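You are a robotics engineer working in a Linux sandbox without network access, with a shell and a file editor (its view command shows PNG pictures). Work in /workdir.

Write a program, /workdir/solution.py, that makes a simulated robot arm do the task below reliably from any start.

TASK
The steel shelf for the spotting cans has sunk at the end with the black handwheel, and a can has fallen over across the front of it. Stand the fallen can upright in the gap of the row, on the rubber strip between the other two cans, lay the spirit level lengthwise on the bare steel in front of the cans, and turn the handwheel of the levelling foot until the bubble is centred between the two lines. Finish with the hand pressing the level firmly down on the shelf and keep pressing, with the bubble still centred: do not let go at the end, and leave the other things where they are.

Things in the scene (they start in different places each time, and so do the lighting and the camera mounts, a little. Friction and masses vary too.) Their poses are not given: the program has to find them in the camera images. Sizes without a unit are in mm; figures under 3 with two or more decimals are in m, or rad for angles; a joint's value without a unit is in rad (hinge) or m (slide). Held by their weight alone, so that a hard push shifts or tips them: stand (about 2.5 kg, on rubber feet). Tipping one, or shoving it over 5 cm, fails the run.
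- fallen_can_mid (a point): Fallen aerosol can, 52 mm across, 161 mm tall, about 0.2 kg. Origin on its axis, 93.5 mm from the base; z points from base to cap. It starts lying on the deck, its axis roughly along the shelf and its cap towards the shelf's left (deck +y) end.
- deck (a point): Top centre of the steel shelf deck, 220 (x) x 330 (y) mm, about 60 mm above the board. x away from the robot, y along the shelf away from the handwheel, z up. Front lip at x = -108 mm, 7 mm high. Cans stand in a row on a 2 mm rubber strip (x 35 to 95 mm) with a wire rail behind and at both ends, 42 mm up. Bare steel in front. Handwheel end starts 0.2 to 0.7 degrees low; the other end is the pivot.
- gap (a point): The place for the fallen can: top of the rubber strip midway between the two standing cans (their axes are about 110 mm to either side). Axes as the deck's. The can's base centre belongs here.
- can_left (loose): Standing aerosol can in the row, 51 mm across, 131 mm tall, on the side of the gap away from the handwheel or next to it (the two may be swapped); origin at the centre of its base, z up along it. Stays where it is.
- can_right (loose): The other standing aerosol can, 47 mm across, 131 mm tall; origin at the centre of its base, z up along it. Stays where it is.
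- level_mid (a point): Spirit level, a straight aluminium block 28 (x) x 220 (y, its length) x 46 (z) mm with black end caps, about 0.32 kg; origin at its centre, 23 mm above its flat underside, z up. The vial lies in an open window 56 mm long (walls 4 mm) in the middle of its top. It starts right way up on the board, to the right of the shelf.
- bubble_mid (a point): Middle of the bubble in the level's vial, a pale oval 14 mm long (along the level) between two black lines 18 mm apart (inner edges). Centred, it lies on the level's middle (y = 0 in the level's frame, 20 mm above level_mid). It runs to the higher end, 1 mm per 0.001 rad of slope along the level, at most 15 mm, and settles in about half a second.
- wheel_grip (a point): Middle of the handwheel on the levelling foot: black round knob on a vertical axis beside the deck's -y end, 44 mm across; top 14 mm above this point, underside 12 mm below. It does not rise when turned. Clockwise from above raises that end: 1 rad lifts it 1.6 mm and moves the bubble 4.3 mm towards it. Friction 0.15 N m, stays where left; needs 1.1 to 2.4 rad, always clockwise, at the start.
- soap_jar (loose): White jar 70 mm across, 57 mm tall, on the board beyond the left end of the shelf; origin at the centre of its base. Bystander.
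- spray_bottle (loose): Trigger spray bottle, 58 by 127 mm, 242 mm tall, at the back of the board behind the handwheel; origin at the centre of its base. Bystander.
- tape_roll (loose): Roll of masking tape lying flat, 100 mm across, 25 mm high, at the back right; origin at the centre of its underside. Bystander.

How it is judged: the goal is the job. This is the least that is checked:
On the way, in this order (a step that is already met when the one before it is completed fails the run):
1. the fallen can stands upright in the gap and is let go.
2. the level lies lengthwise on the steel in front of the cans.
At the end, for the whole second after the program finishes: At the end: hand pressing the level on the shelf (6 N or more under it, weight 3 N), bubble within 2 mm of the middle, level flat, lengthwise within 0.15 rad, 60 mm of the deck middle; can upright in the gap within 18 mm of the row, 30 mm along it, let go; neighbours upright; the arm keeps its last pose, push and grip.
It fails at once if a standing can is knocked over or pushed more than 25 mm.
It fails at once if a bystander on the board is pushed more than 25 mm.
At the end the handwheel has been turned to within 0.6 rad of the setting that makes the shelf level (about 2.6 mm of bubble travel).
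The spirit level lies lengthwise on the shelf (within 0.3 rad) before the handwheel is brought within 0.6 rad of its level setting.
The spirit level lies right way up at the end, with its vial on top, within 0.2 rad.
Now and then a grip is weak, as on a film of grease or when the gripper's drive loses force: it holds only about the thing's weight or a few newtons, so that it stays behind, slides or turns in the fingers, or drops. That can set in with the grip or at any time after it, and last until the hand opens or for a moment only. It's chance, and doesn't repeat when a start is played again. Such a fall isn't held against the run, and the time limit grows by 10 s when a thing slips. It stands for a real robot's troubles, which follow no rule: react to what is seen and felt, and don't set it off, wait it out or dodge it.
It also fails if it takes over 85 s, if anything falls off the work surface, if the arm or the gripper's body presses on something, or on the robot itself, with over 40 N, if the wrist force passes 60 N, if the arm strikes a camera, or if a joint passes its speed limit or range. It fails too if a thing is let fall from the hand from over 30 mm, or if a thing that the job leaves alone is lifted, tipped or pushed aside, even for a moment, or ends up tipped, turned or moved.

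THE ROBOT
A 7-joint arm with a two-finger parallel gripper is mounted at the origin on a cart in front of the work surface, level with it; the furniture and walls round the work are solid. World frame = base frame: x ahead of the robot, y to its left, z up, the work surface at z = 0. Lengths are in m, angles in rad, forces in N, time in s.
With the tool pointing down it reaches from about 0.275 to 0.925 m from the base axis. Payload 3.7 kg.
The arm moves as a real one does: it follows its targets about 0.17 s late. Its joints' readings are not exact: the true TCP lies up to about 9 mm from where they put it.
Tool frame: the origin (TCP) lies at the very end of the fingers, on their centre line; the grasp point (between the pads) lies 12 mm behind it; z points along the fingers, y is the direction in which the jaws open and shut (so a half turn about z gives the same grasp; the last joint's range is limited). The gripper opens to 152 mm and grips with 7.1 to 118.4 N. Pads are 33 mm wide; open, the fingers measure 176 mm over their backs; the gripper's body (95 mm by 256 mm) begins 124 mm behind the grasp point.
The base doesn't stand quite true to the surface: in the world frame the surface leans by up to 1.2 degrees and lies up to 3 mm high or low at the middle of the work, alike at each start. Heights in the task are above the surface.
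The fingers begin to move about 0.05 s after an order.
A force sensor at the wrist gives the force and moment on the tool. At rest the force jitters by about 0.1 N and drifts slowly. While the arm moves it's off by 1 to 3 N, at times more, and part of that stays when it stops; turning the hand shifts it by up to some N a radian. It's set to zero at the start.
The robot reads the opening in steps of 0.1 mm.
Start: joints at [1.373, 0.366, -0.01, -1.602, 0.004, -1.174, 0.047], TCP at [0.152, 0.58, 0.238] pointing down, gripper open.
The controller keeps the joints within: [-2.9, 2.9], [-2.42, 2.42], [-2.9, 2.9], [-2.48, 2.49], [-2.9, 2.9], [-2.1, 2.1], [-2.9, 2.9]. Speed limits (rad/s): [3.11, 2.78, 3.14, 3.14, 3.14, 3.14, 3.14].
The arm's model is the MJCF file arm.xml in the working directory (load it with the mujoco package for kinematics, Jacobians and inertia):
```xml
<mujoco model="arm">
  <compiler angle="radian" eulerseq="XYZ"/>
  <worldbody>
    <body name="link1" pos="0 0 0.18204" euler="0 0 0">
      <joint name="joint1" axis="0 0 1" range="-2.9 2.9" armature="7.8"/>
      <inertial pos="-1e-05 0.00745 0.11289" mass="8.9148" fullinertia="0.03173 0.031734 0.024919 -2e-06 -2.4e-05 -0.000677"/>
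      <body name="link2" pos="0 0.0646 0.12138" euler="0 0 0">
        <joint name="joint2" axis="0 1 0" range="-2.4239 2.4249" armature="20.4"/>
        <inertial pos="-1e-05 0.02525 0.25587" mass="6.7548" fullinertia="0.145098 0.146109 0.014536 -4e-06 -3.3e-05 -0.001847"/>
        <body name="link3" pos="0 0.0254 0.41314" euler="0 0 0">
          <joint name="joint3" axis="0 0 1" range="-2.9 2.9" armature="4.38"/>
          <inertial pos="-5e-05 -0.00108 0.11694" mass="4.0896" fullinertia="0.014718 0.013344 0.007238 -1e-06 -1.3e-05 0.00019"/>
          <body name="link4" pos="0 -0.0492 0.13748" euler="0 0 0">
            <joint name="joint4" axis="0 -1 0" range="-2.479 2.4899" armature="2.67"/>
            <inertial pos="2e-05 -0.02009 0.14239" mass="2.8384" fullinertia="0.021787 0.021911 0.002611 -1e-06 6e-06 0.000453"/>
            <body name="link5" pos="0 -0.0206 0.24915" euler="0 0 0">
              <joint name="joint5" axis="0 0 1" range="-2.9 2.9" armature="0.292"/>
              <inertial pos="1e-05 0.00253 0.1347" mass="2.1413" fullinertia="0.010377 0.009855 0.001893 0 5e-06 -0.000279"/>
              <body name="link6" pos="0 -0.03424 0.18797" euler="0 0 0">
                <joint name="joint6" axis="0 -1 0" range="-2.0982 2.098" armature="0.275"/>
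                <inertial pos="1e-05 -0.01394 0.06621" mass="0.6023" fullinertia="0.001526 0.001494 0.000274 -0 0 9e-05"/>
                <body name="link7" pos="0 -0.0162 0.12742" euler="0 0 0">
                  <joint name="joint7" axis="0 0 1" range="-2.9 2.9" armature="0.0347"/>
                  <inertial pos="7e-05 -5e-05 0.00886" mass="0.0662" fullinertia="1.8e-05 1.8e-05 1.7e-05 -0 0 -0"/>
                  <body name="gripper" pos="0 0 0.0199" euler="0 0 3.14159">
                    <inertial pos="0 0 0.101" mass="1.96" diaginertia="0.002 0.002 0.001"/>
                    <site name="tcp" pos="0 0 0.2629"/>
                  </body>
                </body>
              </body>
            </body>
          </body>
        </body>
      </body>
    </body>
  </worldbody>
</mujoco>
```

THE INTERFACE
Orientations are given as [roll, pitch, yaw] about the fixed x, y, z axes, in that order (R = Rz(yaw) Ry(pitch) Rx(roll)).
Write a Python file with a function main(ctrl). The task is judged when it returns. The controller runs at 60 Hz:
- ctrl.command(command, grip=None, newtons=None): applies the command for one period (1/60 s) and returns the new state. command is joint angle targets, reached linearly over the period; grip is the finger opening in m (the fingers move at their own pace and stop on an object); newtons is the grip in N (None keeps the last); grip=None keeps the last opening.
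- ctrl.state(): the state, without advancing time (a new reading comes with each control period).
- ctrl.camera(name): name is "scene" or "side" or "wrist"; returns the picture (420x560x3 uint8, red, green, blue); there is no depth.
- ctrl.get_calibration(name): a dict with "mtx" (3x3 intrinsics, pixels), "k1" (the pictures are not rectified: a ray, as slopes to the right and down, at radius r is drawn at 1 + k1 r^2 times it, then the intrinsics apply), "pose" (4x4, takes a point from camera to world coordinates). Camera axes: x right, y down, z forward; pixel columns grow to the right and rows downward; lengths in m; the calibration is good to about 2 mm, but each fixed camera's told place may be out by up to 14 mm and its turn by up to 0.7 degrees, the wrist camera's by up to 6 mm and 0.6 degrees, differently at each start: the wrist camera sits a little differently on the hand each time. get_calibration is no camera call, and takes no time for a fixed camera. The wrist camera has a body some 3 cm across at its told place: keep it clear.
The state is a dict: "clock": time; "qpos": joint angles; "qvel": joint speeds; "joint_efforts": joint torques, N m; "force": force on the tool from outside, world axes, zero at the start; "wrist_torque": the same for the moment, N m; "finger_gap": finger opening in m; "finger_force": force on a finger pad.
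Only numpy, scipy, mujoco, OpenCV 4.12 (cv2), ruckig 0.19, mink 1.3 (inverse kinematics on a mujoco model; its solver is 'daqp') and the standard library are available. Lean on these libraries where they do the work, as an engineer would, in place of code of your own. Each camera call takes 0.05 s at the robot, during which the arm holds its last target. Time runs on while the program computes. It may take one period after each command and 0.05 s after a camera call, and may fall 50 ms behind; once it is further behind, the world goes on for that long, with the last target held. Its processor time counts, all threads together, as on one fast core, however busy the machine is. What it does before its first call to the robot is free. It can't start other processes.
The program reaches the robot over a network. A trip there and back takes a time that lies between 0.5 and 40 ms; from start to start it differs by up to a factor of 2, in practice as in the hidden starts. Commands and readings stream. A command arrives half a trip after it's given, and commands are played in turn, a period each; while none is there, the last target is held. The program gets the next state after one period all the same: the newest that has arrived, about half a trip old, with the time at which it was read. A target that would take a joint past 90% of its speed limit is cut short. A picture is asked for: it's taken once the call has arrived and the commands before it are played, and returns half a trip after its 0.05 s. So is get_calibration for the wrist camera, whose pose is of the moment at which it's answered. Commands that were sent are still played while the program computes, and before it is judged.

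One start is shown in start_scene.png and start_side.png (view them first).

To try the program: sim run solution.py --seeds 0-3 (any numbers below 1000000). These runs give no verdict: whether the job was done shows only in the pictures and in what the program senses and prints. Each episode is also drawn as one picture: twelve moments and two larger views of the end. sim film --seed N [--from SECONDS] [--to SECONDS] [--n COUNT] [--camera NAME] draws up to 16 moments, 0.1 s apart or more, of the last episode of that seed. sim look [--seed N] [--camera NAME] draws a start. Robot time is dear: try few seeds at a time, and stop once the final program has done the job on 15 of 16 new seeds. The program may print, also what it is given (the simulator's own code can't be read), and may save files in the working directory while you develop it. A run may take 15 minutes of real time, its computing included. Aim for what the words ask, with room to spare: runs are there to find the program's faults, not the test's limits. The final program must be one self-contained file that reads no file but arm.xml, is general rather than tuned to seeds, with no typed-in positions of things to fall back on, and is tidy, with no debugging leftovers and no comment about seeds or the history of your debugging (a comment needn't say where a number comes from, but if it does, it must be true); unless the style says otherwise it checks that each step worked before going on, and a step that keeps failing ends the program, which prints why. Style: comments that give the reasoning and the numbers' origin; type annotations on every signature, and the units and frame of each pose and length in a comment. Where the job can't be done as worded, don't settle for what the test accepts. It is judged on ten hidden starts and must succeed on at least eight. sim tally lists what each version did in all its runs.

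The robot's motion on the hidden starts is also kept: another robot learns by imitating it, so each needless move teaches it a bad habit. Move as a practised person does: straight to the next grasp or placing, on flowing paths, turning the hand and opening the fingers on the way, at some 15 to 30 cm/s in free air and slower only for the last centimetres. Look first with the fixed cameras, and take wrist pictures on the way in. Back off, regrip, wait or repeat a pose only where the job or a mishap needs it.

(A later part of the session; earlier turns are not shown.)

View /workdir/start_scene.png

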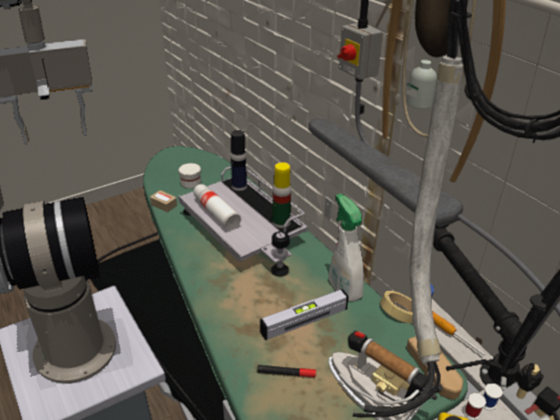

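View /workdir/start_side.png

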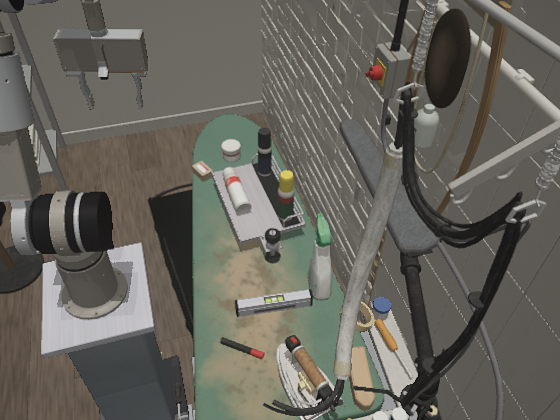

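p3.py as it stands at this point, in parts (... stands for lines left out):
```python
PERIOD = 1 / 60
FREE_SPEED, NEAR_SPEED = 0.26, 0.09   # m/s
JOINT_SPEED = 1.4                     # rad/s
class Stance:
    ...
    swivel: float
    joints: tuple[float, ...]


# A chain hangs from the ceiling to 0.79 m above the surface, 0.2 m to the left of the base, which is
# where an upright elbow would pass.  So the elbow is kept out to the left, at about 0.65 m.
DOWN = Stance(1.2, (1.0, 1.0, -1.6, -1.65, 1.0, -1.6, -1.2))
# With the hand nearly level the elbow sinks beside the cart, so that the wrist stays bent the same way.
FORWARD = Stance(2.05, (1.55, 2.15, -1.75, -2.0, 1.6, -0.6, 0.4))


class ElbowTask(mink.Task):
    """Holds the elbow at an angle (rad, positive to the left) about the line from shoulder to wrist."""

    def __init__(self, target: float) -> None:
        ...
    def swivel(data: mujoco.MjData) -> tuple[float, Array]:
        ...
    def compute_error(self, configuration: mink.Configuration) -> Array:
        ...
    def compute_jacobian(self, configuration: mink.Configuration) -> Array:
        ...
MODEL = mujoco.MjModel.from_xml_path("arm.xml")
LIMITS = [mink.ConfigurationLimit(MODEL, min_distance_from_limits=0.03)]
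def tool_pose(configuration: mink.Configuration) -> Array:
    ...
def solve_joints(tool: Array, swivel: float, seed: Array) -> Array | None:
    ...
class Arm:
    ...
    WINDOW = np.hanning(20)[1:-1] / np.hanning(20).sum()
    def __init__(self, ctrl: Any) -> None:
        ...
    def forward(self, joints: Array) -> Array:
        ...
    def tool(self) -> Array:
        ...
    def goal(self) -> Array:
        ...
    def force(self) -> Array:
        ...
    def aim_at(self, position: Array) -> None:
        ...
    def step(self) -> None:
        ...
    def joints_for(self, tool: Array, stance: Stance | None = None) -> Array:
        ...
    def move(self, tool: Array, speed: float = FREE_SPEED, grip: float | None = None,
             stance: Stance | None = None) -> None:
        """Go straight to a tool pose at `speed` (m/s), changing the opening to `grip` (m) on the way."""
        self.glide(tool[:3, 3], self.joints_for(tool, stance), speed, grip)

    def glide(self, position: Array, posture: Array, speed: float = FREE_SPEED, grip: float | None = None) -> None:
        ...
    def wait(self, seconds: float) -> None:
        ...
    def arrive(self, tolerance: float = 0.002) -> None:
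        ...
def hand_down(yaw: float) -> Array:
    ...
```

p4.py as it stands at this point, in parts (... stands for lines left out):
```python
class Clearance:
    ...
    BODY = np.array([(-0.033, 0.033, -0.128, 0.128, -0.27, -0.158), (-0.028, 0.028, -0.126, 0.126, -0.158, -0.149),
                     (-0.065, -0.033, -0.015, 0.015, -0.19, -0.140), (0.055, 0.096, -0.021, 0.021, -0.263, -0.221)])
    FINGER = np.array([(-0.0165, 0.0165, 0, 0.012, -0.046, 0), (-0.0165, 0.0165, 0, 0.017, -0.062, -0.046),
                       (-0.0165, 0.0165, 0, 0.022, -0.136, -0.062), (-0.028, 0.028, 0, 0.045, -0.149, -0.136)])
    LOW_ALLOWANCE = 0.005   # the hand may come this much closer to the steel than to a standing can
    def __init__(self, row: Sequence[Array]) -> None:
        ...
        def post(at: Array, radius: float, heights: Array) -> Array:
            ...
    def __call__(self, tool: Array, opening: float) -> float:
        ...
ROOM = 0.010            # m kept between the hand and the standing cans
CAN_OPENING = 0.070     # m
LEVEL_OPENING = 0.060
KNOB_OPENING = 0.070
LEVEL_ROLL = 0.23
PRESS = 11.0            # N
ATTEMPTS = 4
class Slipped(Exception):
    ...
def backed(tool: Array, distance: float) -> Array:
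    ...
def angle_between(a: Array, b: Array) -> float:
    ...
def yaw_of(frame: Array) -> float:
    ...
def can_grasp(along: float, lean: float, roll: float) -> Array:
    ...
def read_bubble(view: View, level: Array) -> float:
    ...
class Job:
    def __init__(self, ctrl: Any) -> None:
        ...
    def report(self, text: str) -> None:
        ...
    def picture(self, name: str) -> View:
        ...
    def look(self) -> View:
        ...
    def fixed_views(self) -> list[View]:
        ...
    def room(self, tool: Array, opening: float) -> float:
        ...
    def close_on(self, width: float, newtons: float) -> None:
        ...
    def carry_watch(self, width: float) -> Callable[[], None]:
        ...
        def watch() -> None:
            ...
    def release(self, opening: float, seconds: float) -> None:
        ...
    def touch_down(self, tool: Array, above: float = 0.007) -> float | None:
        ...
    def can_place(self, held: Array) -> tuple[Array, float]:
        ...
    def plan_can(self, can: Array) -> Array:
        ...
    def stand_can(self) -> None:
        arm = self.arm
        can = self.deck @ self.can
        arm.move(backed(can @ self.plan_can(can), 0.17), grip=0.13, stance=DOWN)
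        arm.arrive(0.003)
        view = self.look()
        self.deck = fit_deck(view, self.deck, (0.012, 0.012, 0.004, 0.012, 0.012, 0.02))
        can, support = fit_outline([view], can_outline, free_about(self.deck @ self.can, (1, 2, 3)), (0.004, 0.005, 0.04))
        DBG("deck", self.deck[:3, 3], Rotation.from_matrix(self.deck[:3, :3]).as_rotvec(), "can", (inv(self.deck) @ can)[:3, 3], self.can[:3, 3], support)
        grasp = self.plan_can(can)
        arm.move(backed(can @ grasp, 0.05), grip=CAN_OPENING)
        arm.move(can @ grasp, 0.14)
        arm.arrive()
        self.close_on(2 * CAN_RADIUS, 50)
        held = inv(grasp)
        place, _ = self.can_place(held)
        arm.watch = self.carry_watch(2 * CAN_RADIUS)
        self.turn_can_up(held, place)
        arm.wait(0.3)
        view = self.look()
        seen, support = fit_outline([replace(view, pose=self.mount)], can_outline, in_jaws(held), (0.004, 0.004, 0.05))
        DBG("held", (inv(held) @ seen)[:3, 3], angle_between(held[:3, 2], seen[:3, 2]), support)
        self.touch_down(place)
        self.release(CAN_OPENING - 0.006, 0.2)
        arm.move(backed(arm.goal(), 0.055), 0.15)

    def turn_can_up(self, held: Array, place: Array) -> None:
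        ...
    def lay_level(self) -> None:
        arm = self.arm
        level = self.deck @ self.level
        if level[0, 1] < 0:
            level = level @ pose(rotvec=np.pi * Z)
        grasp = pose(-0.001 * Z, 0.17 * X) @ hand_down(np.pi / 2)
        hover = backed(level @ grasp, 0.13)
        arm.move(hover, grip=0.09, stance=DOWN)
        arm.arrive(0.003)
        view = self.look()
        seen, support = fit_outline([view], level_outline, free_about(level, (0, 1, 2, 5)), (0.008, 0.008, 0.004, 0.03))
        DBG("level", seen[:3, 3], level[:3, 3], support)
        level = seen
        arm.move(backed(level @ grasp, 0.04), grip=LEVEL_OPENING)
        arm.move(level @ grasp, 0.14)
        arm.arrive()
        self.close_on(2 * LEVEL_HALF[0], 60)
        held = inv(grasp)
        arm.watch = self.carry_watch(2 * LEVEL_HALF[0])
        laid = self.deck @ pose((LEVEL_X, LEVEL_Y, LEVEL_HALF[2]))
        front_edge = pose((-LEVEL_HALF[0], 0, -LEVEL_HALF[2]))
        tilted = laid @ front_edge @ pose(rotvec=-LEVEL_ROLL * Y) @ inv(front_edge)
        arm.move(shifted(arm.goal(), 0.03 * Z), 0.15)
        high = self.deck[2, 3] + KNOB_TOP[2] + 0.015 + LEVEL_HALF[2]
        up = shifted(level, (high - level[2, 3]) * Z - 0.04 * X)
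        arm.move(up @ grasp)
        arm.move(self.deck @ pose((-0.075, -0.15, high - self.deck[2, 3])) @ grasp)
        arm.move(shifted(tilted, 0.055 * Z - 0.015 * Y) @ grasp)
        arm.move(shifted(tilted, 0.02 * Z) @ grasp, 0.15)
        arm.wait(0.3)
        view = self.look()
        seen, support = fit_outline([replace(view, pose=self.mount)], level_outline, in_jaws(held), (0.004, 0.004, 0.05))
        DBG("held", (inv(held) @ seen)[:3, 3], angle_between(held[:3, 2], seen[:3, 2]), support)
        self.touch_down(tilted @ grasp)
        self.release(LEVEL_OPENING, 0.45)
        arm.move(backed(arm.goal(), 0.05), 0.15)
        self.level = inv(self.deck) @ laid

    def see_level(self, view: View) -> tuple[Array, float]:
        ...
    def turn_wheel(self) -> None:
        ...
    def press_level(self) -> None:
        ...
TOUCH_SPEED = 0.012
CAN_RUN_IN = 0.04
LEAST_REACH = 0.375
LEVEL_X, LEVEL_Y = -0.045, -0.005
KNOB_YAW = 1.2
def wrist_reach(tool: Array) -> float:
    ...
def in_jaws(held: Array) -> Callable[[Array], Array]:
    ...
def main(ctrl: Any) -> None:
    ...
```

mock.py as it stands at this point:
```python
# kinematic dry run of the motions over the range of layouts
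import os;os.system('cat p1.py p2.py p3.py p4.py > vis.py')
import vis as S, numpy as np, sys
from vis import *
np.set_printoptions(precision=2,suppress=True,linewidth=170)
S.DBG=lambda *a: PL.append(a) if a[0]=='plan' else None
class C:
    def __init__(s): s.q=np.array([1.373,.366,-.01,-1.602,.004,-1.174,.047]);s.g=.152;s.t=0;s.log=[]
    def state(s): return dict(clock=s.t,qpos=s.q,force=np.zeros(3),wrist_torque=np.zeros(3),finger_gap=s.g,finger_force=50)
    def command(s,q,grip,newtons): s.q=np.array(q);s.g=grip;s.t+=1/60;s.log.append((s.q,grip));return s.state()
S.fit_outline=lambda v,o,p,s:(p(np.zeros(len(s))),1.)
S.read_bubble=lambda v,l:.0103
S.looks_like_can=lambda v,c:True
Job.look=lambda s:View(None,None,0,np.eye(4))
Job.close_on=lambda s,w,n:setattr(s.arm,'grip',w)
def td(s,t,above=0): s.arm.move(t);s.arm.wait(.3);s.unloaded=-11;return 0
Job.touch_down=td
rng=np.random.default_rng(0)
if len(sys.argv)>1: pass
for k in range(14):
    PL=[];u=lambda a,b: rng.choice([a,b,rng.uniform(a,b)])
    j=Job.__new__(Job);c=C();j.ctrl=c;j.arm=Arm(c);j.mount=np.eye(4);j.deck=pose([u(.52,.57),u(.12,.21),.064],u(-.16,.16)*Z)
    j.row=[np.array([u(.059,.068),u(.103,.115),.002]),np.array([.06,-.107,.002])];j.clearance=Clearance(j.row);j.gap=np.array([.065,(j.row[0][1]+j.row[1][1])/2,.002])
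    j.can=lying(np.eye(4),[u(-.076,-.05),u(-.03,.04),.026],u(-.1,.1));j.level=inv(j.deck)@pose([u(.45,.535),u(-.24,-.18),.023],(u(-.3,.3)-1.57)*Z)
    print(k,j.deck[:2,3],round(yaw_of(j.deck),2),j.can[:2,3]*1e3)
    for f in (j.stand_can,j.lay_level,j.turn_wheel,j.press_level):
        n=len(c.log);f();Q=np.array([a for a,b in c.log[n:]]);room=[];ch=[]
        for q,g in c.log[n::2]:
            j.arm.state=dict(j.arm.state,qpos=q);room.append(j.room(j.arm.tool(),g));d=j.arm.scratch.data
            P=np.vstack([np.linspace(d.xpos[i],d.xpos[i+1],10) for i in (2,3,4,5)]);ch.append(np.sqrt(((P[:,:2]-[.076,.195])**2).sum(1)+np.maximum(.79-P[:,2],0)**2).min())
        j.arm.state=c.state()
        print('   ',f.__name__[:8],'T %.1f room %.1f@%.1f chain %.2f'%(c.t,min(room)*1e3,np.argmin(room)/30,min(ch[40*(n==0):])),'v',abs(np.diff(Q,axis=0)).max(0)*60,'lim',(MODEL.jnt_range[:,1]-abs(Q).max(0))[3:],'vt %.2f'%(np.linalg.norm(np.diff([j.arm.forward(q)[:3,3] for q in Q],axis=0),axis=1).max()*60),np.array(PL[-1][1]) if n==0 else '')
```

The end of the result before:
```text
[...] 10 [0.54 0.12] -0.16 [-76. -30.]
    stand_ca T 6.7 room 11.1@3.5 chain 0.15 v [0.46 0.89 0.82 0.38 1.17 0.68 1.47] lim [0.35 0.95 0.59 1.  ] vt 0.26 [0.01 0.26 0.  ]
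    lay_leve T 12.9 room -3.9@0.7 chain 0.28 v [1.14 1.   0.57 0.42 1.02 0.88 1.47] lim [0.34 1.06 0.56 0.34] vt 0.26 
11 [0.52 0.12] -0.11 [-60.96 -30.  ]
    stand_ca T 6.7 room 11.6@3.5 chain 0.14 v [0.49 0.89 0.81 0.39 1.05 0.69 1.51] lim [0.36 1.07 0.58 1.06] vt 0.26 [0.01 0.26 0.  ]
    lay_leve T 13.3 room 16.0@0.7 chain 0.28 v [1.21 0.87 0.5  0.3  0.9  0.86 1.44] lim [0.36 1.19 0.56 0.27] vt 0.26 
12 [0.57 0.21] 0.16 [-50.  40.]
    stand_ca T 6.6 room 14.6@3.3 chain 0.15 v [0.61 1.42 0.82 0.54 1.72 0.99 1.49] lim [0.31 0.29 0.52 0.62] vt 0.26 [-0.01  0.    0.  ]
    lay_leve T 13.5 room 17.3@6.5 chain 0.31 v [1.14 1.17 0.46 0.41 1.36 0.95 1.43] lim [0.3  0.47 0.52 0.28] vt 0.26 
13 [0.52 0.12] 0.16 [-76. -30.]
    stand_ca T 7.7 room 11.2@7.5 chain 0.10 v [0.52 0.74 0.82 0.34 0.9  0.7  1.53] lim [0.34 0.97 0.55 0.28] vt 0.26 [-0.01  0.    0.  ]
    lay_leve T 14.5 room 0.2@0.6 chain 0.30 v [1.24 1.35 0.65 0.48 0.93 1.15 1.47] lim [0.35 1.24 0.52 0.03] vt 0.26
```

```bash
cd /workdir; python - <<'E'
s=open('p3.py').read()
s=s.replace('''             stance: Stance | None = None) -> None:
        """Go straight to a tool pose at `speed` (m/s), changing the opening to `grip` (m) on the way."""
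        self.glide(tool[:3, 3], self.joints_for(tool, stance), speed, grip)
''','''             stance: Stance | None = None, via: tuple[Array, float] | None = None) -> None:
        """Go to a tool pose at `speed` (m/s), changing the opening to `grip` (m) on the way.

        `via` is a point to pass (world, m) and the share of the change of posture done by then.
        """
        posture = self.joints_for(tool, stance)
        if via:
            self.glide(via[0], self.posture + via[1] * (posture - self.posture), speed)
        self.glide(tool[:3, 3], posture, speed, grip)
''')
s=s.replace('''# With the hand nearly''','''# Away from the chain less swivel will do, which leaves the last joint more of its range.
RIGHT = Stance(0.9, (0.5, 0.8, -1.4, -1.65, 0.75, -1.45, -1.0))
# With the hand nearly''')
open('p3.py','w').write(s)
s=open('p4.py').read()
s=s.replace('''        arm.move(backed(can @ self.plan_can(can), 0.17), grip=0.13, stance=DOWN)
''','''        hover = backed(can @ self.plan_can(can), 0.17)
        # The elbow swings out early, before it can get to the chain.
        arm.move(hover, grip=0.13, stance=DOWN, via=(0.7 * arm.position + 0.3 * hover[:3, 3], 0.6))
''')
s=s.replace("arm.move(hover, grip=0.09, stance=DOWN)","arm.move(hover, grip=0.09, stance=RIGHT, via=(apply(self.deck, (-0.06, 0.0, 0.135)), 0.25))")
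open('p4.py','w').write(s)
s=open('mock.py').read()
s=s.replace("min(ch[40*(n==0):])","min(ch[14*(n==0):])")
open('mock.py','w').write(s)
E
python mock.py | grep -v -e press_ | cut -c1-140 | grep room | sort -s -k1,1; cat p1.py p2.py p3.py p4.py dbg.py > dev.py; sim run dev.py --seeds 0
```

```text
    lay_leve T 13.7 room 17.3@6.5 chain 0.19 v [0.98 0.82 0.68 0.57 2.03 1.4  1.45] lim [0.36 0.93 0.78 0.56] vt 0.26 
    lay_leve T 14.2 room 17.3@6.7 chain 0.19 v [1.11 1.36 1.48 0.64 2.3  2.28 1.08] lim [0.34 0.73 0.74 0.39] vt 0.27 
    lay_leve T 14.4 room 17.3@7.2 chain 0.19 v [1.12 1.49 1.52 1.16 2.3  2.3  1.08] lim [0.35 0.68 0.77 0.57] vt 0.26 
    lay_leve T 13.6 room 17.3@6.5 chain 0.19 v [1.11 0.77 0.66 0.56 1.93 1.4  1.44] lim [0.36 0.97 0.79 0.57] vt 0.26 
    lay_leve T 13.8 room 17.3@6.2 chain 0.19 v [1.22 0.83 0.71 0.44 1.59 1.25 1.36] lim [0.36 1.08 0.74 0.23] vt 0.26 
    lay_leve T 13.5 room 17.3@6.1 chain 0.20 v [1.14 0.91 0.8  0.42 1.83 1.23 1.44] lim [0.36 0.92 0.73 0.3 ] vt 0.26 
    lay_leve T 13.9 room 17.3@7.1 chain 0.17 v [1.04 0.75 0.75 0.75 1.97 1.64 1.01] lim [0.36 1.05 0.82 0.7 ] vt 0.26 
    lay_leve T 13.6 room 17.3@7.1 chain 0.19 v [1.03 1.01 1.14 0.96 2.3  1.88 1.  ] lim [0.33 0.74 0.79 0.71] vt 0.27 
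    lay_leve T 14.2 room 17.3@7.0 chain 0.18 v [1.07 0.77 0.71 0.6  1.94 1.53 1.02] lim [0.35 1.   0.75 0.37] vt 0.26 
    lay_leve T 14.0 room 17.3@6.2 chain 0.20 v [1.12 0.92 0.81 0.48 1.89 1.15 1.42] lim [0.34 0.86 0.72 0.2 ] vt 0.26 
    lay_leve T 13.4 room 17.3@6.2 chain 0.18 v [1.09 0.91 0.73 0.57 1.82 1.45 1.36] lim [0.34 1.06 0.79 0.52] vt 0.26 
    lay_leve T 13.6 room 17.3@6.4 chain 0.17 v [1.22 0.88 0.71 0.42 1.46 1.23 1.41] lim [0.36 1.19 0.78 0.45] vt 0.26 
    lay_leve T 14.1 room 17.3@6.7 chain 0.20 v [1.14 1.9  1.57 0.84 2.3  2.3  1.42] lim [0.32 0.47 0.74 0.4 ] vt 0.27 
    lay_leve T 15.2 room 11.2@2.7 chain 0.19 v [1.21 1.21 0.79 0.47 1.36 1.33 1.42] lim [0.35 1.24 0.74 0.14] vt 0.26 
    stand_ca T 6.7 room 11.6@3.6 chain 0.11 v [0.5  1.1  1.37 0.49 1.51 0.82 1.46] lim [0.36 0.83 0.53 1.15] vt 0.26 [0.01 0.26 0.  ]
    stand_ca T 7.1 room 14.6@3.6 chain 0.10 v [0.56 1.18 1.1  0.48 1.38 0.95 1.48] lim [0.33 0.5  0.52 0.6 ] vt 0.26 [-0.01  0.    0.  ]
    stand_ca T 6.8 room 11.3@3.6 chain 0.10 v [0.61 1.36 1.19 0.51 1.63 1.08 1.51] lim [0.33 0.46 0.52 0.8 ] vt 0.26 [-0.01  0.    0.  ]
    stand_ca T 6.7 room 12.6@3.6 chain 0.11 v [0.46 1.01 1.34 0.49 1.36 0.75 1.43] lim [0.36 0.86 0.54 1.09] vt 0.26 [0.01 0.26 0.  ]
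    stand_ca T 7.2 room 10.2@3.6 chain 0.11 v [0.39 0.74 1.13 0.42 0.89 0.58 1.43] lim [0.36 0.97 0.57 0.67] vt 0.26 [-0.    0.26  0.  ]
    stand_ca T 7.0 room 10.5@6.8 chain 0.11 v [0.43 0.95 1.24 0.4  1.25 0.63 1.43] lim [0.36 0.82 0.57 0.9 ] vt 0.26 [0.01 0.26 0.  ]
    stand_ca T 6.4 room 15.9@3.3 chain 0.12 v [0.52 1.08 1.38 0.6  1.4  0.87 1.53] lim [0.36 0.94 0.51 1.21] vt 0.26 [0.01 0.26 0.  ]
    stand_ca T 6.1 room 11.6@3.4 chain 0.12 v [0.63 1.49 1.43 0.82 2.25 1.13 1.56] lim [0.34 0.66 0.5  1.31] vt 0.26 [0.01 0.26 0.  ]
    stand_ca T 6.7 room 17.4@3.5 chain 0.11 v [0.45 0.93 1.24 0.5  1.2  0.66 1.45] lim [0.35 0.89 0.55 0.94] vt 0.26 [0.01 0.26 0.  ]
    stand_ca T 7.3 room 11.7@7.1 chain 0.10 v [0.39 0.82 1.12 0.34 1.1  0.51 1.42] lim [0.34 0.76 0.6  0.56] vt 0.26 [0.01 0.26 0.  ]
    stand_ca T 6.8 room 11.1@3.6 chain 0.11 v [0.46 0.89 1.3  0.48 1.17 0.7  1.47] lim [0.35 0.95 0.53 1.  ] vt 0.26 [0.01 0.26 0.  ]
    stand_ca T 6.8 room 11.6@3.6 chain 0.12 v [0.49 0.89 1.35 0.5  1.05 0.74 1.51] lim [0.36 1.07 0.52 1.06] vt 0.26 [0.01 0.26 0.  ]
    stand_ca T 7.0 room 14.6@3.7 chain 0.10 v [0.61 1.42 1.1  0.54 1.72 0.99 1.49] lim [0.31 0.29 0.52 0.62] vt 0.26 [-0.01  0.    0.  ]
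    stand_ca T 8.1 room 11.2@7.9 chain 0.09 v [0.52 0.74 1.09 0.37 0.9  0.7  1.53] lim [0.34 0.97 0.51 0.28] vt 0.26 [-0.01  0.    0.  ]
    turn_whe T 18.7 room 5.0@3.0 chain 0.19 v [0.61 0.16 0.24 0.5  0.6  0.34 1.1 ] lim [0.54 1.66 0.82 0.63] vt 0.26 
    turn_whe T 19.2 room 5.0@3.0 chain 0.19 v [0.57 0.16 0.23 0.55 0.61 0.27 1.1 ] lim [0.57 1.65 0.8  0.42] vt 0.26 
    turn_whe T 19.4 room 5.0@3.0 chain 0.19 v [0.6  0.16 0.23 0.5  0.59 0.34 1.1 ] lim [0.57 1.66 0.82 0.64] vt 0.26 
    turn_whe T 18.6 room 5.0@3.0 chain 0.19 v [0.61 0.16 0.25 0.49 0.59 0.34 1.1 ] lim [0.53 1.66 0.83 0.65] vt 0.26 
    turn_whe T 18.8 room 5.0@3.0 chain 0.19 v [0.56 0.16 0.25 0.56 0.61 0.23 1.1 ] lim [0.51 1.65 0.81 0.27] vt 0.26 
    turn_whe T 18.5 room 5.0@3.0 chain 0.20 v [0.55 0.16 0.23 0.57 0.61 0.24 1.1 ] lim [0.57 1.65 0.8  0.34] vt 0.26 
    turn_whe T 18.9 room 5.0@3.0 chain 0.17 v [0.64 0.16 0.26 0.42 0.55 0.4  1.1 ] lim [0.5  1.68 0.85 0.86] vt 0.26 
    turn_whe T 18.6 room 5.0@3.0 chain 0.19 v [0.59 0.16 0.23 0.45 0.55 0.4  1.1 ] lim [0.59 1.68 0.82 0.83] vt 0.26 
    turn_whe T 19.2 room 5.0@3.0 chain 0.18 v [0.59 0.16 0.25 0.54 0.62 0.26 1.1 ] lim [0.51 1.65 0.82 0.41] vt 0.26 
    turn_whe T 19.0 room 5.0@3.0 chain 0.20 v [0.52 0.16 0.23 0.6  0.61 0.22 1.1 ] lim [0.59 1.66 0.79 0.23] vt 0.26 
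    turn_whe T 18.4 room 5.0@3.0 chain 0.18 v [0.63 0.16 0.27 0.49 0.6  0.33 1.1 ] lim [0.47 1.65 0.84 0.6 ] vt 0.26 
    turn_whe T 18.6 room 5.0@3.0 chain 0.17 v [0.63 0.16 0.28 0.51 0.61 0.3  1.1 ] lim [0.45 1.64 0.84 0.52] vt 0.26 
    turn_whe T 19.1 room 5.0@3.0 chain 0.20 v [0.56 0.16 0.21 0.56 0.61 0.28 1.1 ] lim [0.62 1.66 0.79 0.44] vt 0.26 
    turn_whe T 20.2 room 5.0@3.0 chain 0.19 v [0.54 0.16 0.26 0.58 0.61 0.22 1.1 ] lim [0.48 1.65 0.82 0.18] vt 0.26 
seed 0: ran (27.69 s, 0.19 s of it while the program computed)
  peaks (forces smoothed over 0.04 s; joint_speed as a share of its limit): {'wrist_N': 9.43, 'joint_speed': 0.55}
  printed:
      0.3  . plan (np.float64(0.005), 0.26, 0) 0.0158
      3.1  . deck [0.5577 0.1537 0.0658] [ 0.0188 -0.0085 -0.1377] can [-0.0501 -0.027   0.026 ] [-0.0521 -0.027   0.026 ] 0.7917
      3.1  . plan (np.float64(0.005), 0.26, 0) 0.0171
      4.5  . closed 0.0514 49.9993 [0.2127 0.3461 0.3387]
      6.5  . held [ 0.0037  0.     -0.0026] 0.0025 0.6667
      8.3  . touch -0.0077
     11.5  . level [ 0.5182 -0.2092  0.0238] [ 0.5189 -0.1999  0.022 ] 1.0
     12.8  . closed 0.0278 59.6687 [ 1.7088 -1.9283  4.303 ]
     15.5  . held [ 0.      0.0001 -0.0011] 0.0017 0.5541
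     16.5  . touch 0.0005
     18.8  . on deck [-0.053  -0.0044  0.0221] -0.0041 0.8113 bubble 0.0061
     18.8  . knob [-0.0209 -0.2198  0.06  ] 1.0
     20.0  . closed 0.0428 24.9604 [ 0.5435 -0.0876  1.527 ]
     20.1  .    turning [0.224  0.024  2.3682] [-0.0925  0.0564 -0.053 ] 0.0428 [0. 0. 0.]
     20.3  .    turning [ 0.5469 -0.129   2.1967] [-0.0875 -0.0615  0.1821] 0.0428 [0. 0. 0.]
     20.6  .    turning [ 2.3119 -1.6651  1.3612] [-0.4338 -0.5874  0.1717] 0.0428 [0. 0. 0.]
     20.8  .    turning [ 2.9604 -2.8767  0.8557] [-0.5769 -0.7021  0.1667] 0.0428 [ 0. -0.  0.]
     21.1  .    turning [ 3.378  -4.1529  0.753 ] [-0.7246 -0.6937  0.1738] 0.0428 [ 0.0001 -0.0001  0.    ]
     21.3  .    turning [ 3.3573 -5.4599  0.6301] [-0.8112 -0.5589  0.153 ] 0.0428 [ 0.0002 -0.0003  0.    ]
     21.6  .    turning [ 1.3522 -2.1825  3.3026] [ 0.4662 -0.3053  0.1447] 0.0428 [ 0.0003 -0.0004  0.    ]
     21.8  .    turning [ 1.7935 -1.1941  4.3111] [ 0.8733 -0.3635  0.1449] 0.0428 [ 0.0003 -0.0004  0.    ]
     23.8  . on deck [-0.0524 -0.0025  0.0215] -0.0027 0.6081 bubble -0.0002
     24.8  . touch 0.0019
     24.8  .    press 8.0441
     25.0  .    press 3.9908
     25.1  .    press 4.4574
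     25.3  .    press 4.3756
     25.5  .    press 4.4584
     25.6  .    press 4.3792
     25.8  .    press 4.3551
     26.0  .    press 4.3668
     26.1  .    press 4.3482
     26.3  . on deck [-0.0487 -0.0035  0.0207] -0.0047 0.6622 bubble -0.0003
    logs/1799223676.41.pkl
seed 0 drawn, picture: /workdir/pics/film_21_0.png
1 run
```

View /workdir/pics/film_21_0.png

```bash
cd /workdir; cat > wl.py <<'E'
import sys,glob,pickle,cv2,numpy as np
f=sys.argv[1] if len(sys.argv)>1 else sorted(glob.glob('logs/*'))[-1]
P,L=pickle.load(open(f,'rb'));ims=[]
for n,im,st in P[3:]:
    im=im[:330,:,::-1].copy();cv2.putText(im,f"{n} {st['clock']:.1f}",(5,20),0,.6,(0,255,255),2);ims.append(im)
ims+=[ims[0]*0]*(-len(ims)%3)
cv2.imwrite('a.png',np.vstack([np.hstack(ims[i:i+3]) for i in range(0,len(ims),3)]))
E
python wl.py
```

View /workdir/a.png

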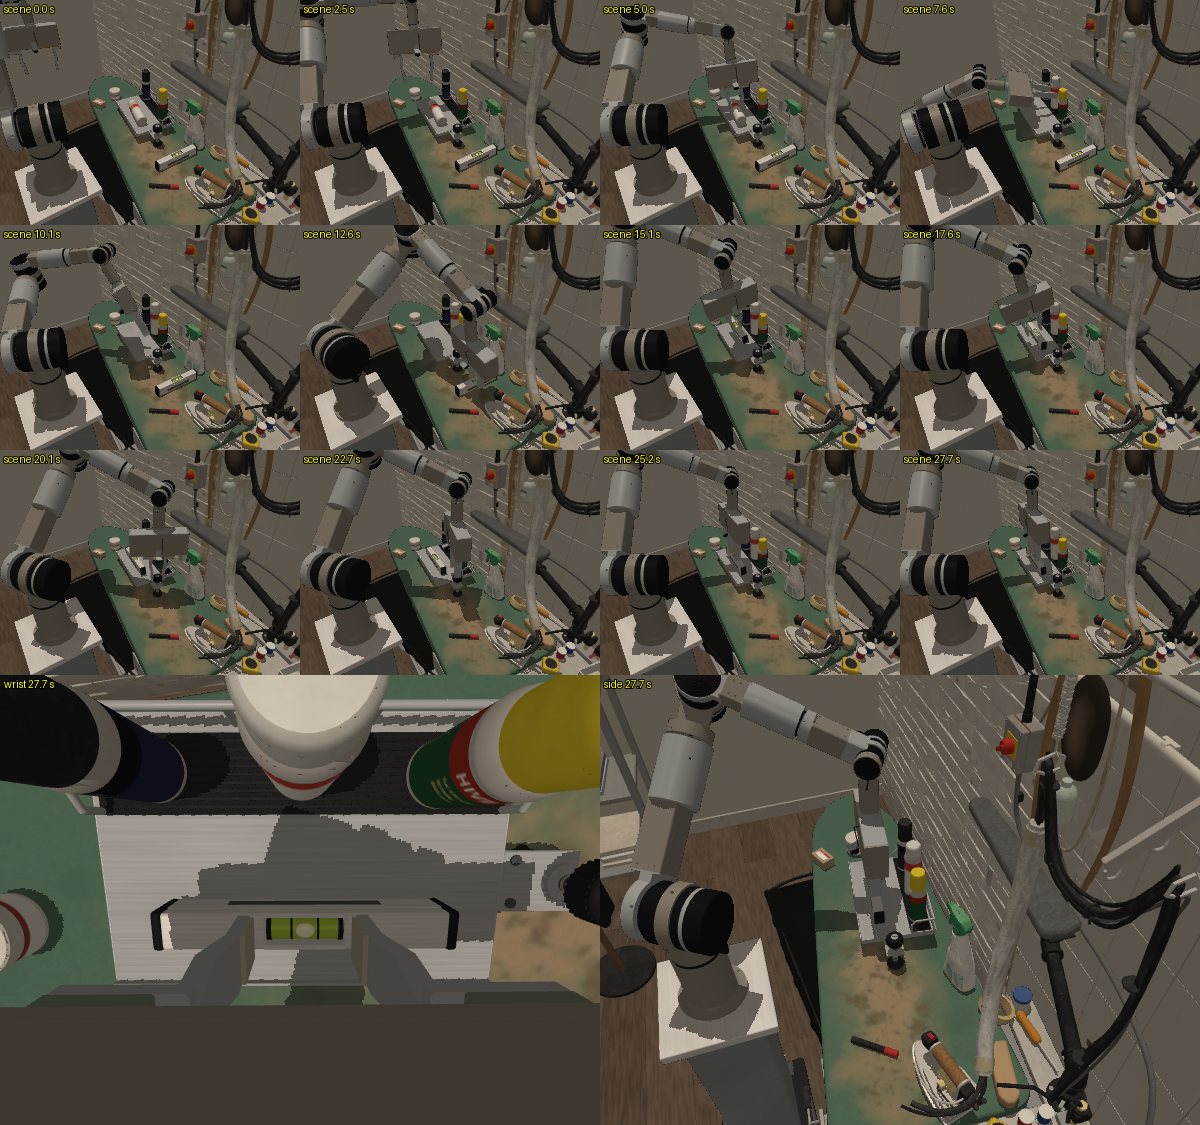

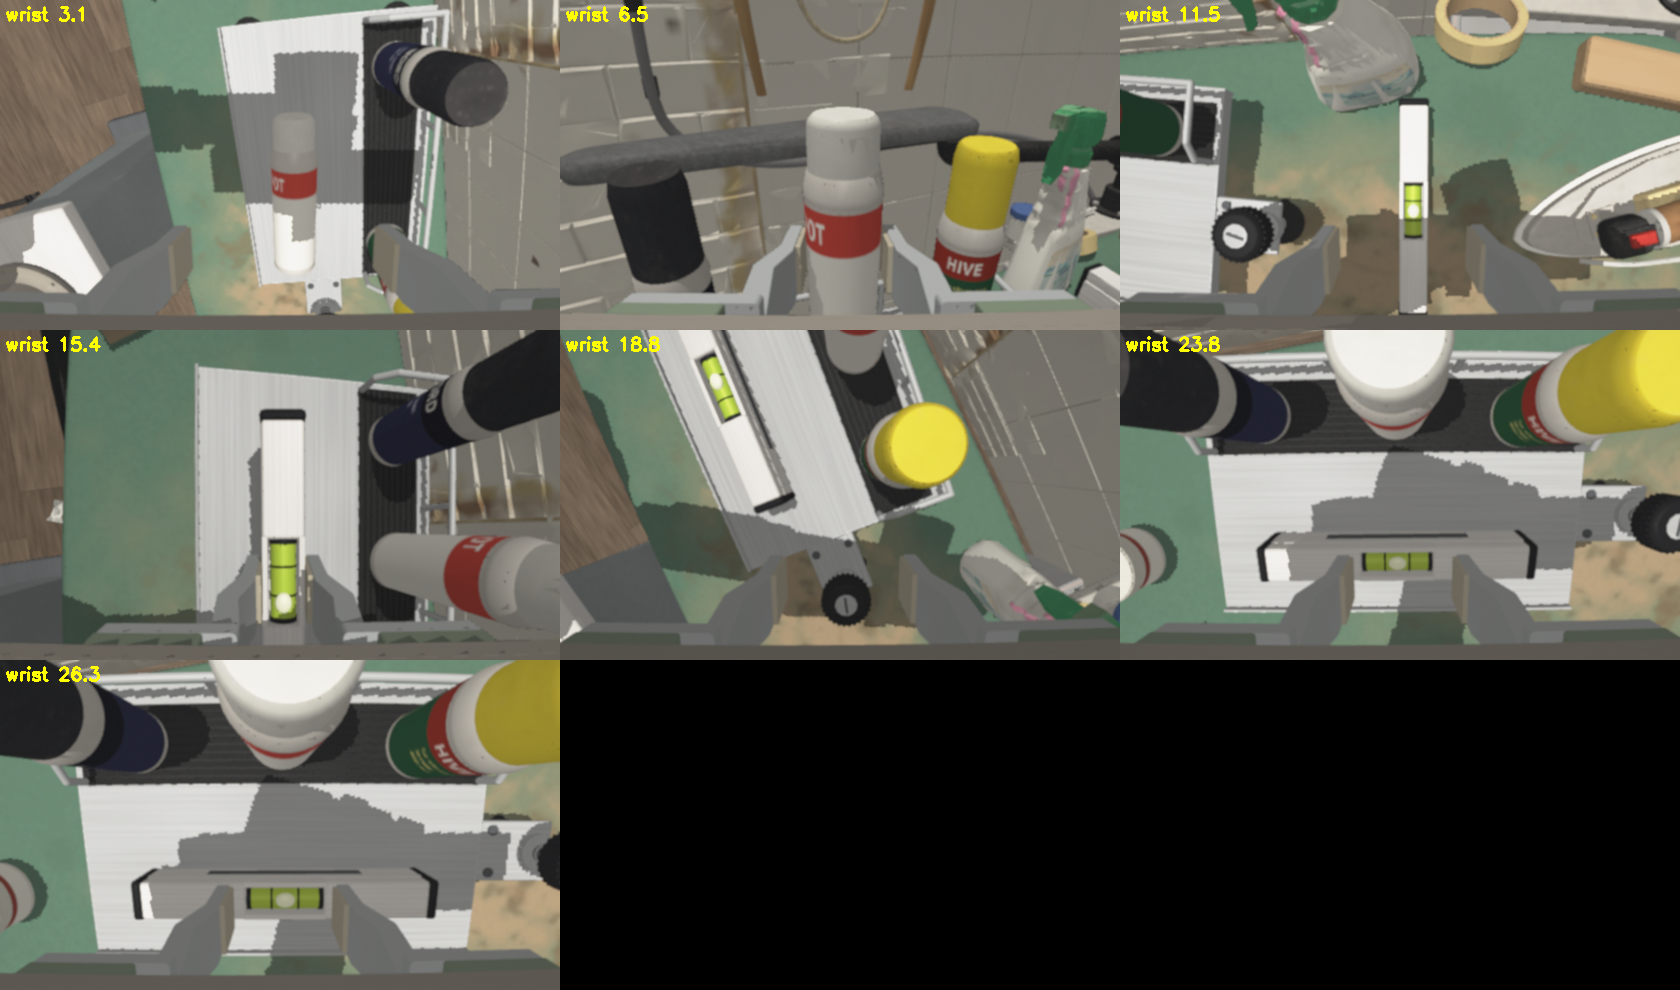

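```bash
cd /workdir; cat > lg.py <<'E'
import sys,glob,pickle,numpy as np,ex3
np.set_printoptions(precision=2,suppress=True,linewidth=170)
f=sys.argv[4] if len(sys.argv)>4 else sorted(glob.glob('logs/*'))[-1]
P,L=pickle.load(open(f,'rb'))
for q,k,s in [x for x in L if float(sys.argv[1])<x[2]['clock']<float(sys.argv[2])][::int(sys.argv[3])]:
    p,R=ex3.fk(s['qpos']);print('%.2f'%s['clock'],ex3.fk(q)[0]*1e3,p*1e3,R[:2,2]*57.3,s['force'],s['wrist_torque'],'%.4f %.1f'%(s['finger_gap'],s['finger_force']))
E
python lg.py 24.2 27 5; python lg.py 6.4 8.8 6; python - <<'E'
import pickle,glob,cv2,numpy as np
P,L=pickle.load(open(sorted(glob.glob('logs/*'))[-1],'rb'))
cv2.imwrite('a.png',np.vstack([cv2.resize(P[i][1][170:290,100:460,::-1],None,fx=5,fy=5,interpolation=cv2.INTER_CUBIC) for i in (-2,-1)]))
E
```

View /workdir/a.png

```text
24.21 [504.91 157.63 116.59] [507.45 158.78 128.48] [0.78 1.06] [ 2.13 -2.79  0.58] [-0.17 -0.09 -0.03] 0.0700 0.0
24.29 [504.93 157.68 115.23] [507.81 160.96 122.64] [0.78 1.05] [ 2.81 -2.38 -0.42] [-0.11 -0.13 -0.04] 0.0700 0.0
24.38 [504.93 157.68 114.23] [506.15 161.46 118.01] [0.62 1.01] [ 1.81 -2.2  -0.49] [-0.13 -0.07 -0.03] 0.0700 0.0
24.46 [504.93 157.68 113.23] [505.14 161.38 115.71] [0.56 1.  ] [ 1.66 -2.87 -0.14] [-0.15 -0.07 -0.03] 0.0700 0.0
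24.54 [504.93 157.68 112.24] [504.8  161.16 114.58] [0.57 1.02] [ 1.9  -2.44  0.27] [-0.15 -0.07 -0.03] 0.0700 0.0
24.62 [504.93 157.68 111.24] [504.82 160.3  113.64] [0.58 1.04] [ 2.25 -2.52  0.39] [-0.15 -0.09 -0.01] 0.0700 0.0
24.71 [504.93 157.68 110.24] [504.9  159.37 112.62] [0.58 1.04] [ 1.76 -2.73  0.14] [-0.16 -0.08 -0.  ] 0.0700 0.0
24.79 [504.93 157.68 111.82] [505.1  158.67 111.72] [0.58 1.03] [ 3.59 -1.78  6.06] [-0.16 -0.61  0.04] 0.0700 2.3
24.88 [504.93 157.68 111.74] [505.42 158.12 111.07] [0.6  1.02] [-1.34 -0.11 11.61] [ 0.03  0.66 -0.13] 0.0700 5.8
24.96 [504.93 157.68 111.71] [505.53 157.98 111.05] [0.61 1.02] [ 1.25 -1.67  6.85] [-0.17 -0.02 -0.03] 0.0700 3.5
25.04 [504.93 157.68 111.65] [505.55 157.98 111.05] [0.61 1.01] [ 1.85 -2.02  6.77] [-0.21 -0.05 -0.04] 0.0700 3.4
25.12 [504.93 157.68 111.59] [505.55 157.98 111.05] [0.61 1.01] [ 1.71 -1.94  6.89] [-0.2  -0.01 -0.04] 0.0700 3.4
25.21 [504.93 157.68 111.54] [505.55 157.98 111.06] [0.61 1.01] [ 1.72 -1.81  6.94] [-0.22 -0.03 -0.04] 0.0700 3.4
25.29 [504.93 157.68 111.48] [505.55 157.98 111.05] [0.61 1.01] [ 1.75 -1.89  6.92] [-0.23 -0.02 -0.05] 0.0700 3.4
25.38 [504.93 157.68 111.43] [505.54 157.98 111.05] [0.61 1.01] [ 1.72 -1.9   6.83] [-0.23 -0.02 -0.05] 0.0700 3.4
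25.46 [504.93 157.68 111.38] [505.55 157.98 111.05] [0.61 1.01] [ 1.46 -1.86  6.69] [-0.22 -0.02 -0.04] 0.0700 3.4
25.54 [504.93 157.68 111.32] [505.55 157.99 111.05] [0.61 1.01] [ 1.67 -1.86  6.82] [-0.22 -0.02 -0.05] 0.0700 3.4
25.62 [504.93 157.68 111.26] [505.55 157.99 111.05] [0.61 1.01] [ 1.67 -1.97  6.81] [-0.23 -0.   -0.04] 0.0700 3.4
25.71 [504.93 157.68 111.21] [505.55 157.99 111.05] [0.61 1.01] [ 1.53 -1.91  6.71] [-0.23 -0.01 -0.03] 0.0700 3.4
25.79 [504.93 157.68 111.16] [505.55 157.98 111.05] [0.61 1.01] [ 1.69 -1.9   6.76] [-0.21 -0.01 -0.03] 0.0700 3.4
25.88 [504.93 157.68 111.1 ] [505.55 157.98 111.05] [0.61 1.01] [ 1.64 -1.73  6.95] [-0.22 -0.03 -0.05] 0.0700 3.4
25.96 [504.93 157.68 111.05] [505.55 157.98 111.05] [0.61 1.01] [ 1.56 -1.95  6.76] [-0.23 -0.02 -0.04] 0.0700 3.4
26.04 [504.93 157.68 110.99] [505.55 157.99 111.05] [0.61 1.02] [ 1.65 -1.95  6.88] [-0.19 -0.01 -0.03] 0.0700 3.4
26.12 [504.93 157.68 110.94] [505.55 157.98 111.05] [0.61 1.01] [ 1.69 -1.88  6.74] [-0.22 -0.03 -0.05] 0.0700 3.4
26.21 [504.93 157.68 110.88] [505.55 157.99 111.05] [0.61 1.01] [ 1.68 -1.92  6.77] [-0.21 -0.02 -0.04] 0.0700 3.4
6.41 [628.8  139.8  180.48] [613.15 146.7  175.04] [ 51.11 -20.69] [ 0.93 -1.98 -1.08] [1.07 2.61 0.07] 0.0514 50.0
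6.57 [629.12 139.67 180.48] [623.53 135.54 176.23] [ 51.08 -21.06] [ 0.61 -4.29 -0.75] [ 1.02  2.56 -0.17] 0.0514 50.0
6.67 [629.12 139.67 179.33] [626.2  135.83 178.5 ] [ 51.2  -20.96] [ 1.14 -3.05 -0.12] [ 1.01  2.52 -0.08] 0.0514 50.0
6.77 [629.12 139.67 174.54] [627.73 138.17 179.4 ] [ 51.31 -20.76] [ 0.38 -2.57 -0.06] [ 1.02  2.53 -0.01] 0.0514 50.0
6.87 [629.12 139.67 170.76] [628.84 139.02 179.49] [ 51.39 -20.7 ] [ 0.24 -2.59  0.3 ] [ 1.03  2.54 -0.05] 0.0514 50.0
6.97 [629.12 139.67 169.39] [629.82 138.7  178.02] [ 51.44 -20.76] [ 0.32 -2.47  0.62] [ 1.    2.49 -0.01] 0.0514 50.0
7.07 [629.12 139.67 168.19] [629.93 137.33 173.6 ] [ 51.38 -20.87] [-0.17 -3.08 -0.2 ] [ 1.03  2.66 -0.13] 0.0514 50.0
7.17 [629.12 139.67 167.  ] [629.75 137.46 170.47] [ 51.36 -20.84] [ 0.47 -2.47  0.21] [ 1.05  2.59 -0.06] 0.0514 50.0
7.27 [629.12 139.66 165.8 ] [629.54 138.31 168.68] [ 51.38 -20.76] [ 0.19 -2.48 -0.24] [ 1.03  2.56 -0.04] 0.0514 50.0
7.37 [629.12 139.66 164.6 ] [629.34 139.09 167.19] [ 51.4  -20.69] [ 0.45 -2.62 -0.09] [ 1.03  2.57 -0.07] 0.0514 50.0
7.47 [629.12 139.66 163.4 ] [629.21 139.54 165.75] [ 51.41 -20.65] [ 0.32 -2.7  -0.12] [ 1.02  2.57 -0.06] 0.0514 50.0
7.57 [629.13 139.66 162.21] [629.14 139.75 164.38] [ 51.41 -20.63] [ 0.53 -2.57 -0.14] [ 1.    2.57 -0.06] 0.0514 50.0
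7.67 [629.13 139.66 161.01] [629.11 139.82 163.1 ] [ 51.41 -20.61] [ 0.34 -2.56 -0.38] [ 1.03  2.58 -0.08] 0.0514 50.0
7.77 [629.13 139.66 159.81] [629.11 139.79 161.85] [ 51.41 -20.61] [ 0.43 -2.56 -0.08] [ 1.03  2.55 -0.07] 0.0514 50.0
7.87 [629.13 139.65 158.62] [629.12 139.76 160.63] [ 51.41 -20.61] [ 0.53 -2.66  0.11] [ 1.04  2.58 -0.06] 0.0514 50.0
7.97 [629.13 139.65 157.42] [629.12 139.71 159.41] [ 51.41 -20.6 ] [ 0.36 -2.71 -0.04] [ 1.02  2.58 -0.05] 0.0514 50.0
8.07 [629.13 139.65 156.22] [629.13 139.68 158.22] [ 51.41 -20.6 ] [ 0.34 -2.49 -0.  ] [ 1.03  2.57 -0.06] 0.0514 50.0
8.17 [629.13 139.65 155.03] [629.13 139.66 157.01] [ 51.41 -20.6 ] [ 0.2  -2.67  0.05] [ 1.01  2.58 -0.04] 0.0514 50.0
8.27 [629.13 139.65 153.83] [629.19 139.61 156.78] [ 51.43 -20.6 ] [-1.23 -1.71  3.6 ] [ 0.76  1.86 -0.02] 0.0514 50.0
8.37 [629.13 139.65 156.82] [629.18 139.64 156.68] [ 51.46 -20.6 ] [-0.09 -2.41  4.65] [ 0.65  1.68 -0.03] 0.0522 0.0
8.47 [629.13 139.65 156.82] [629.18 139.57 156.64] [ 51.45 -20.61] [ 0.   -3.25  3.42] [ 0.68  1.83 -0.14] 0.0575 0.0
8.57 [629.13 139.65 156.82] [629.18 139.61 156.63] [ 51.45 -20.6 ] [ 0.38 -2.6   2.93] [ 0.73  1.87 -0.08] 0.0629 0.0
8.67 [628.53 139.89 156.99] [629.19 139.62 156.62] [ 51.45 -20.6 ] [ 0.26 -2.89  2.71] [ 0.71  1.87 -0.08] 0.0638 0.0
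8.77 [622.46 142.34 158.71] [629.19 139.61 156.62] [ 51.45 -20.6 ] [ 0.37 -2.7   2.76] [ 0.74  1.87 -0.06] 0.0639 0.0
```

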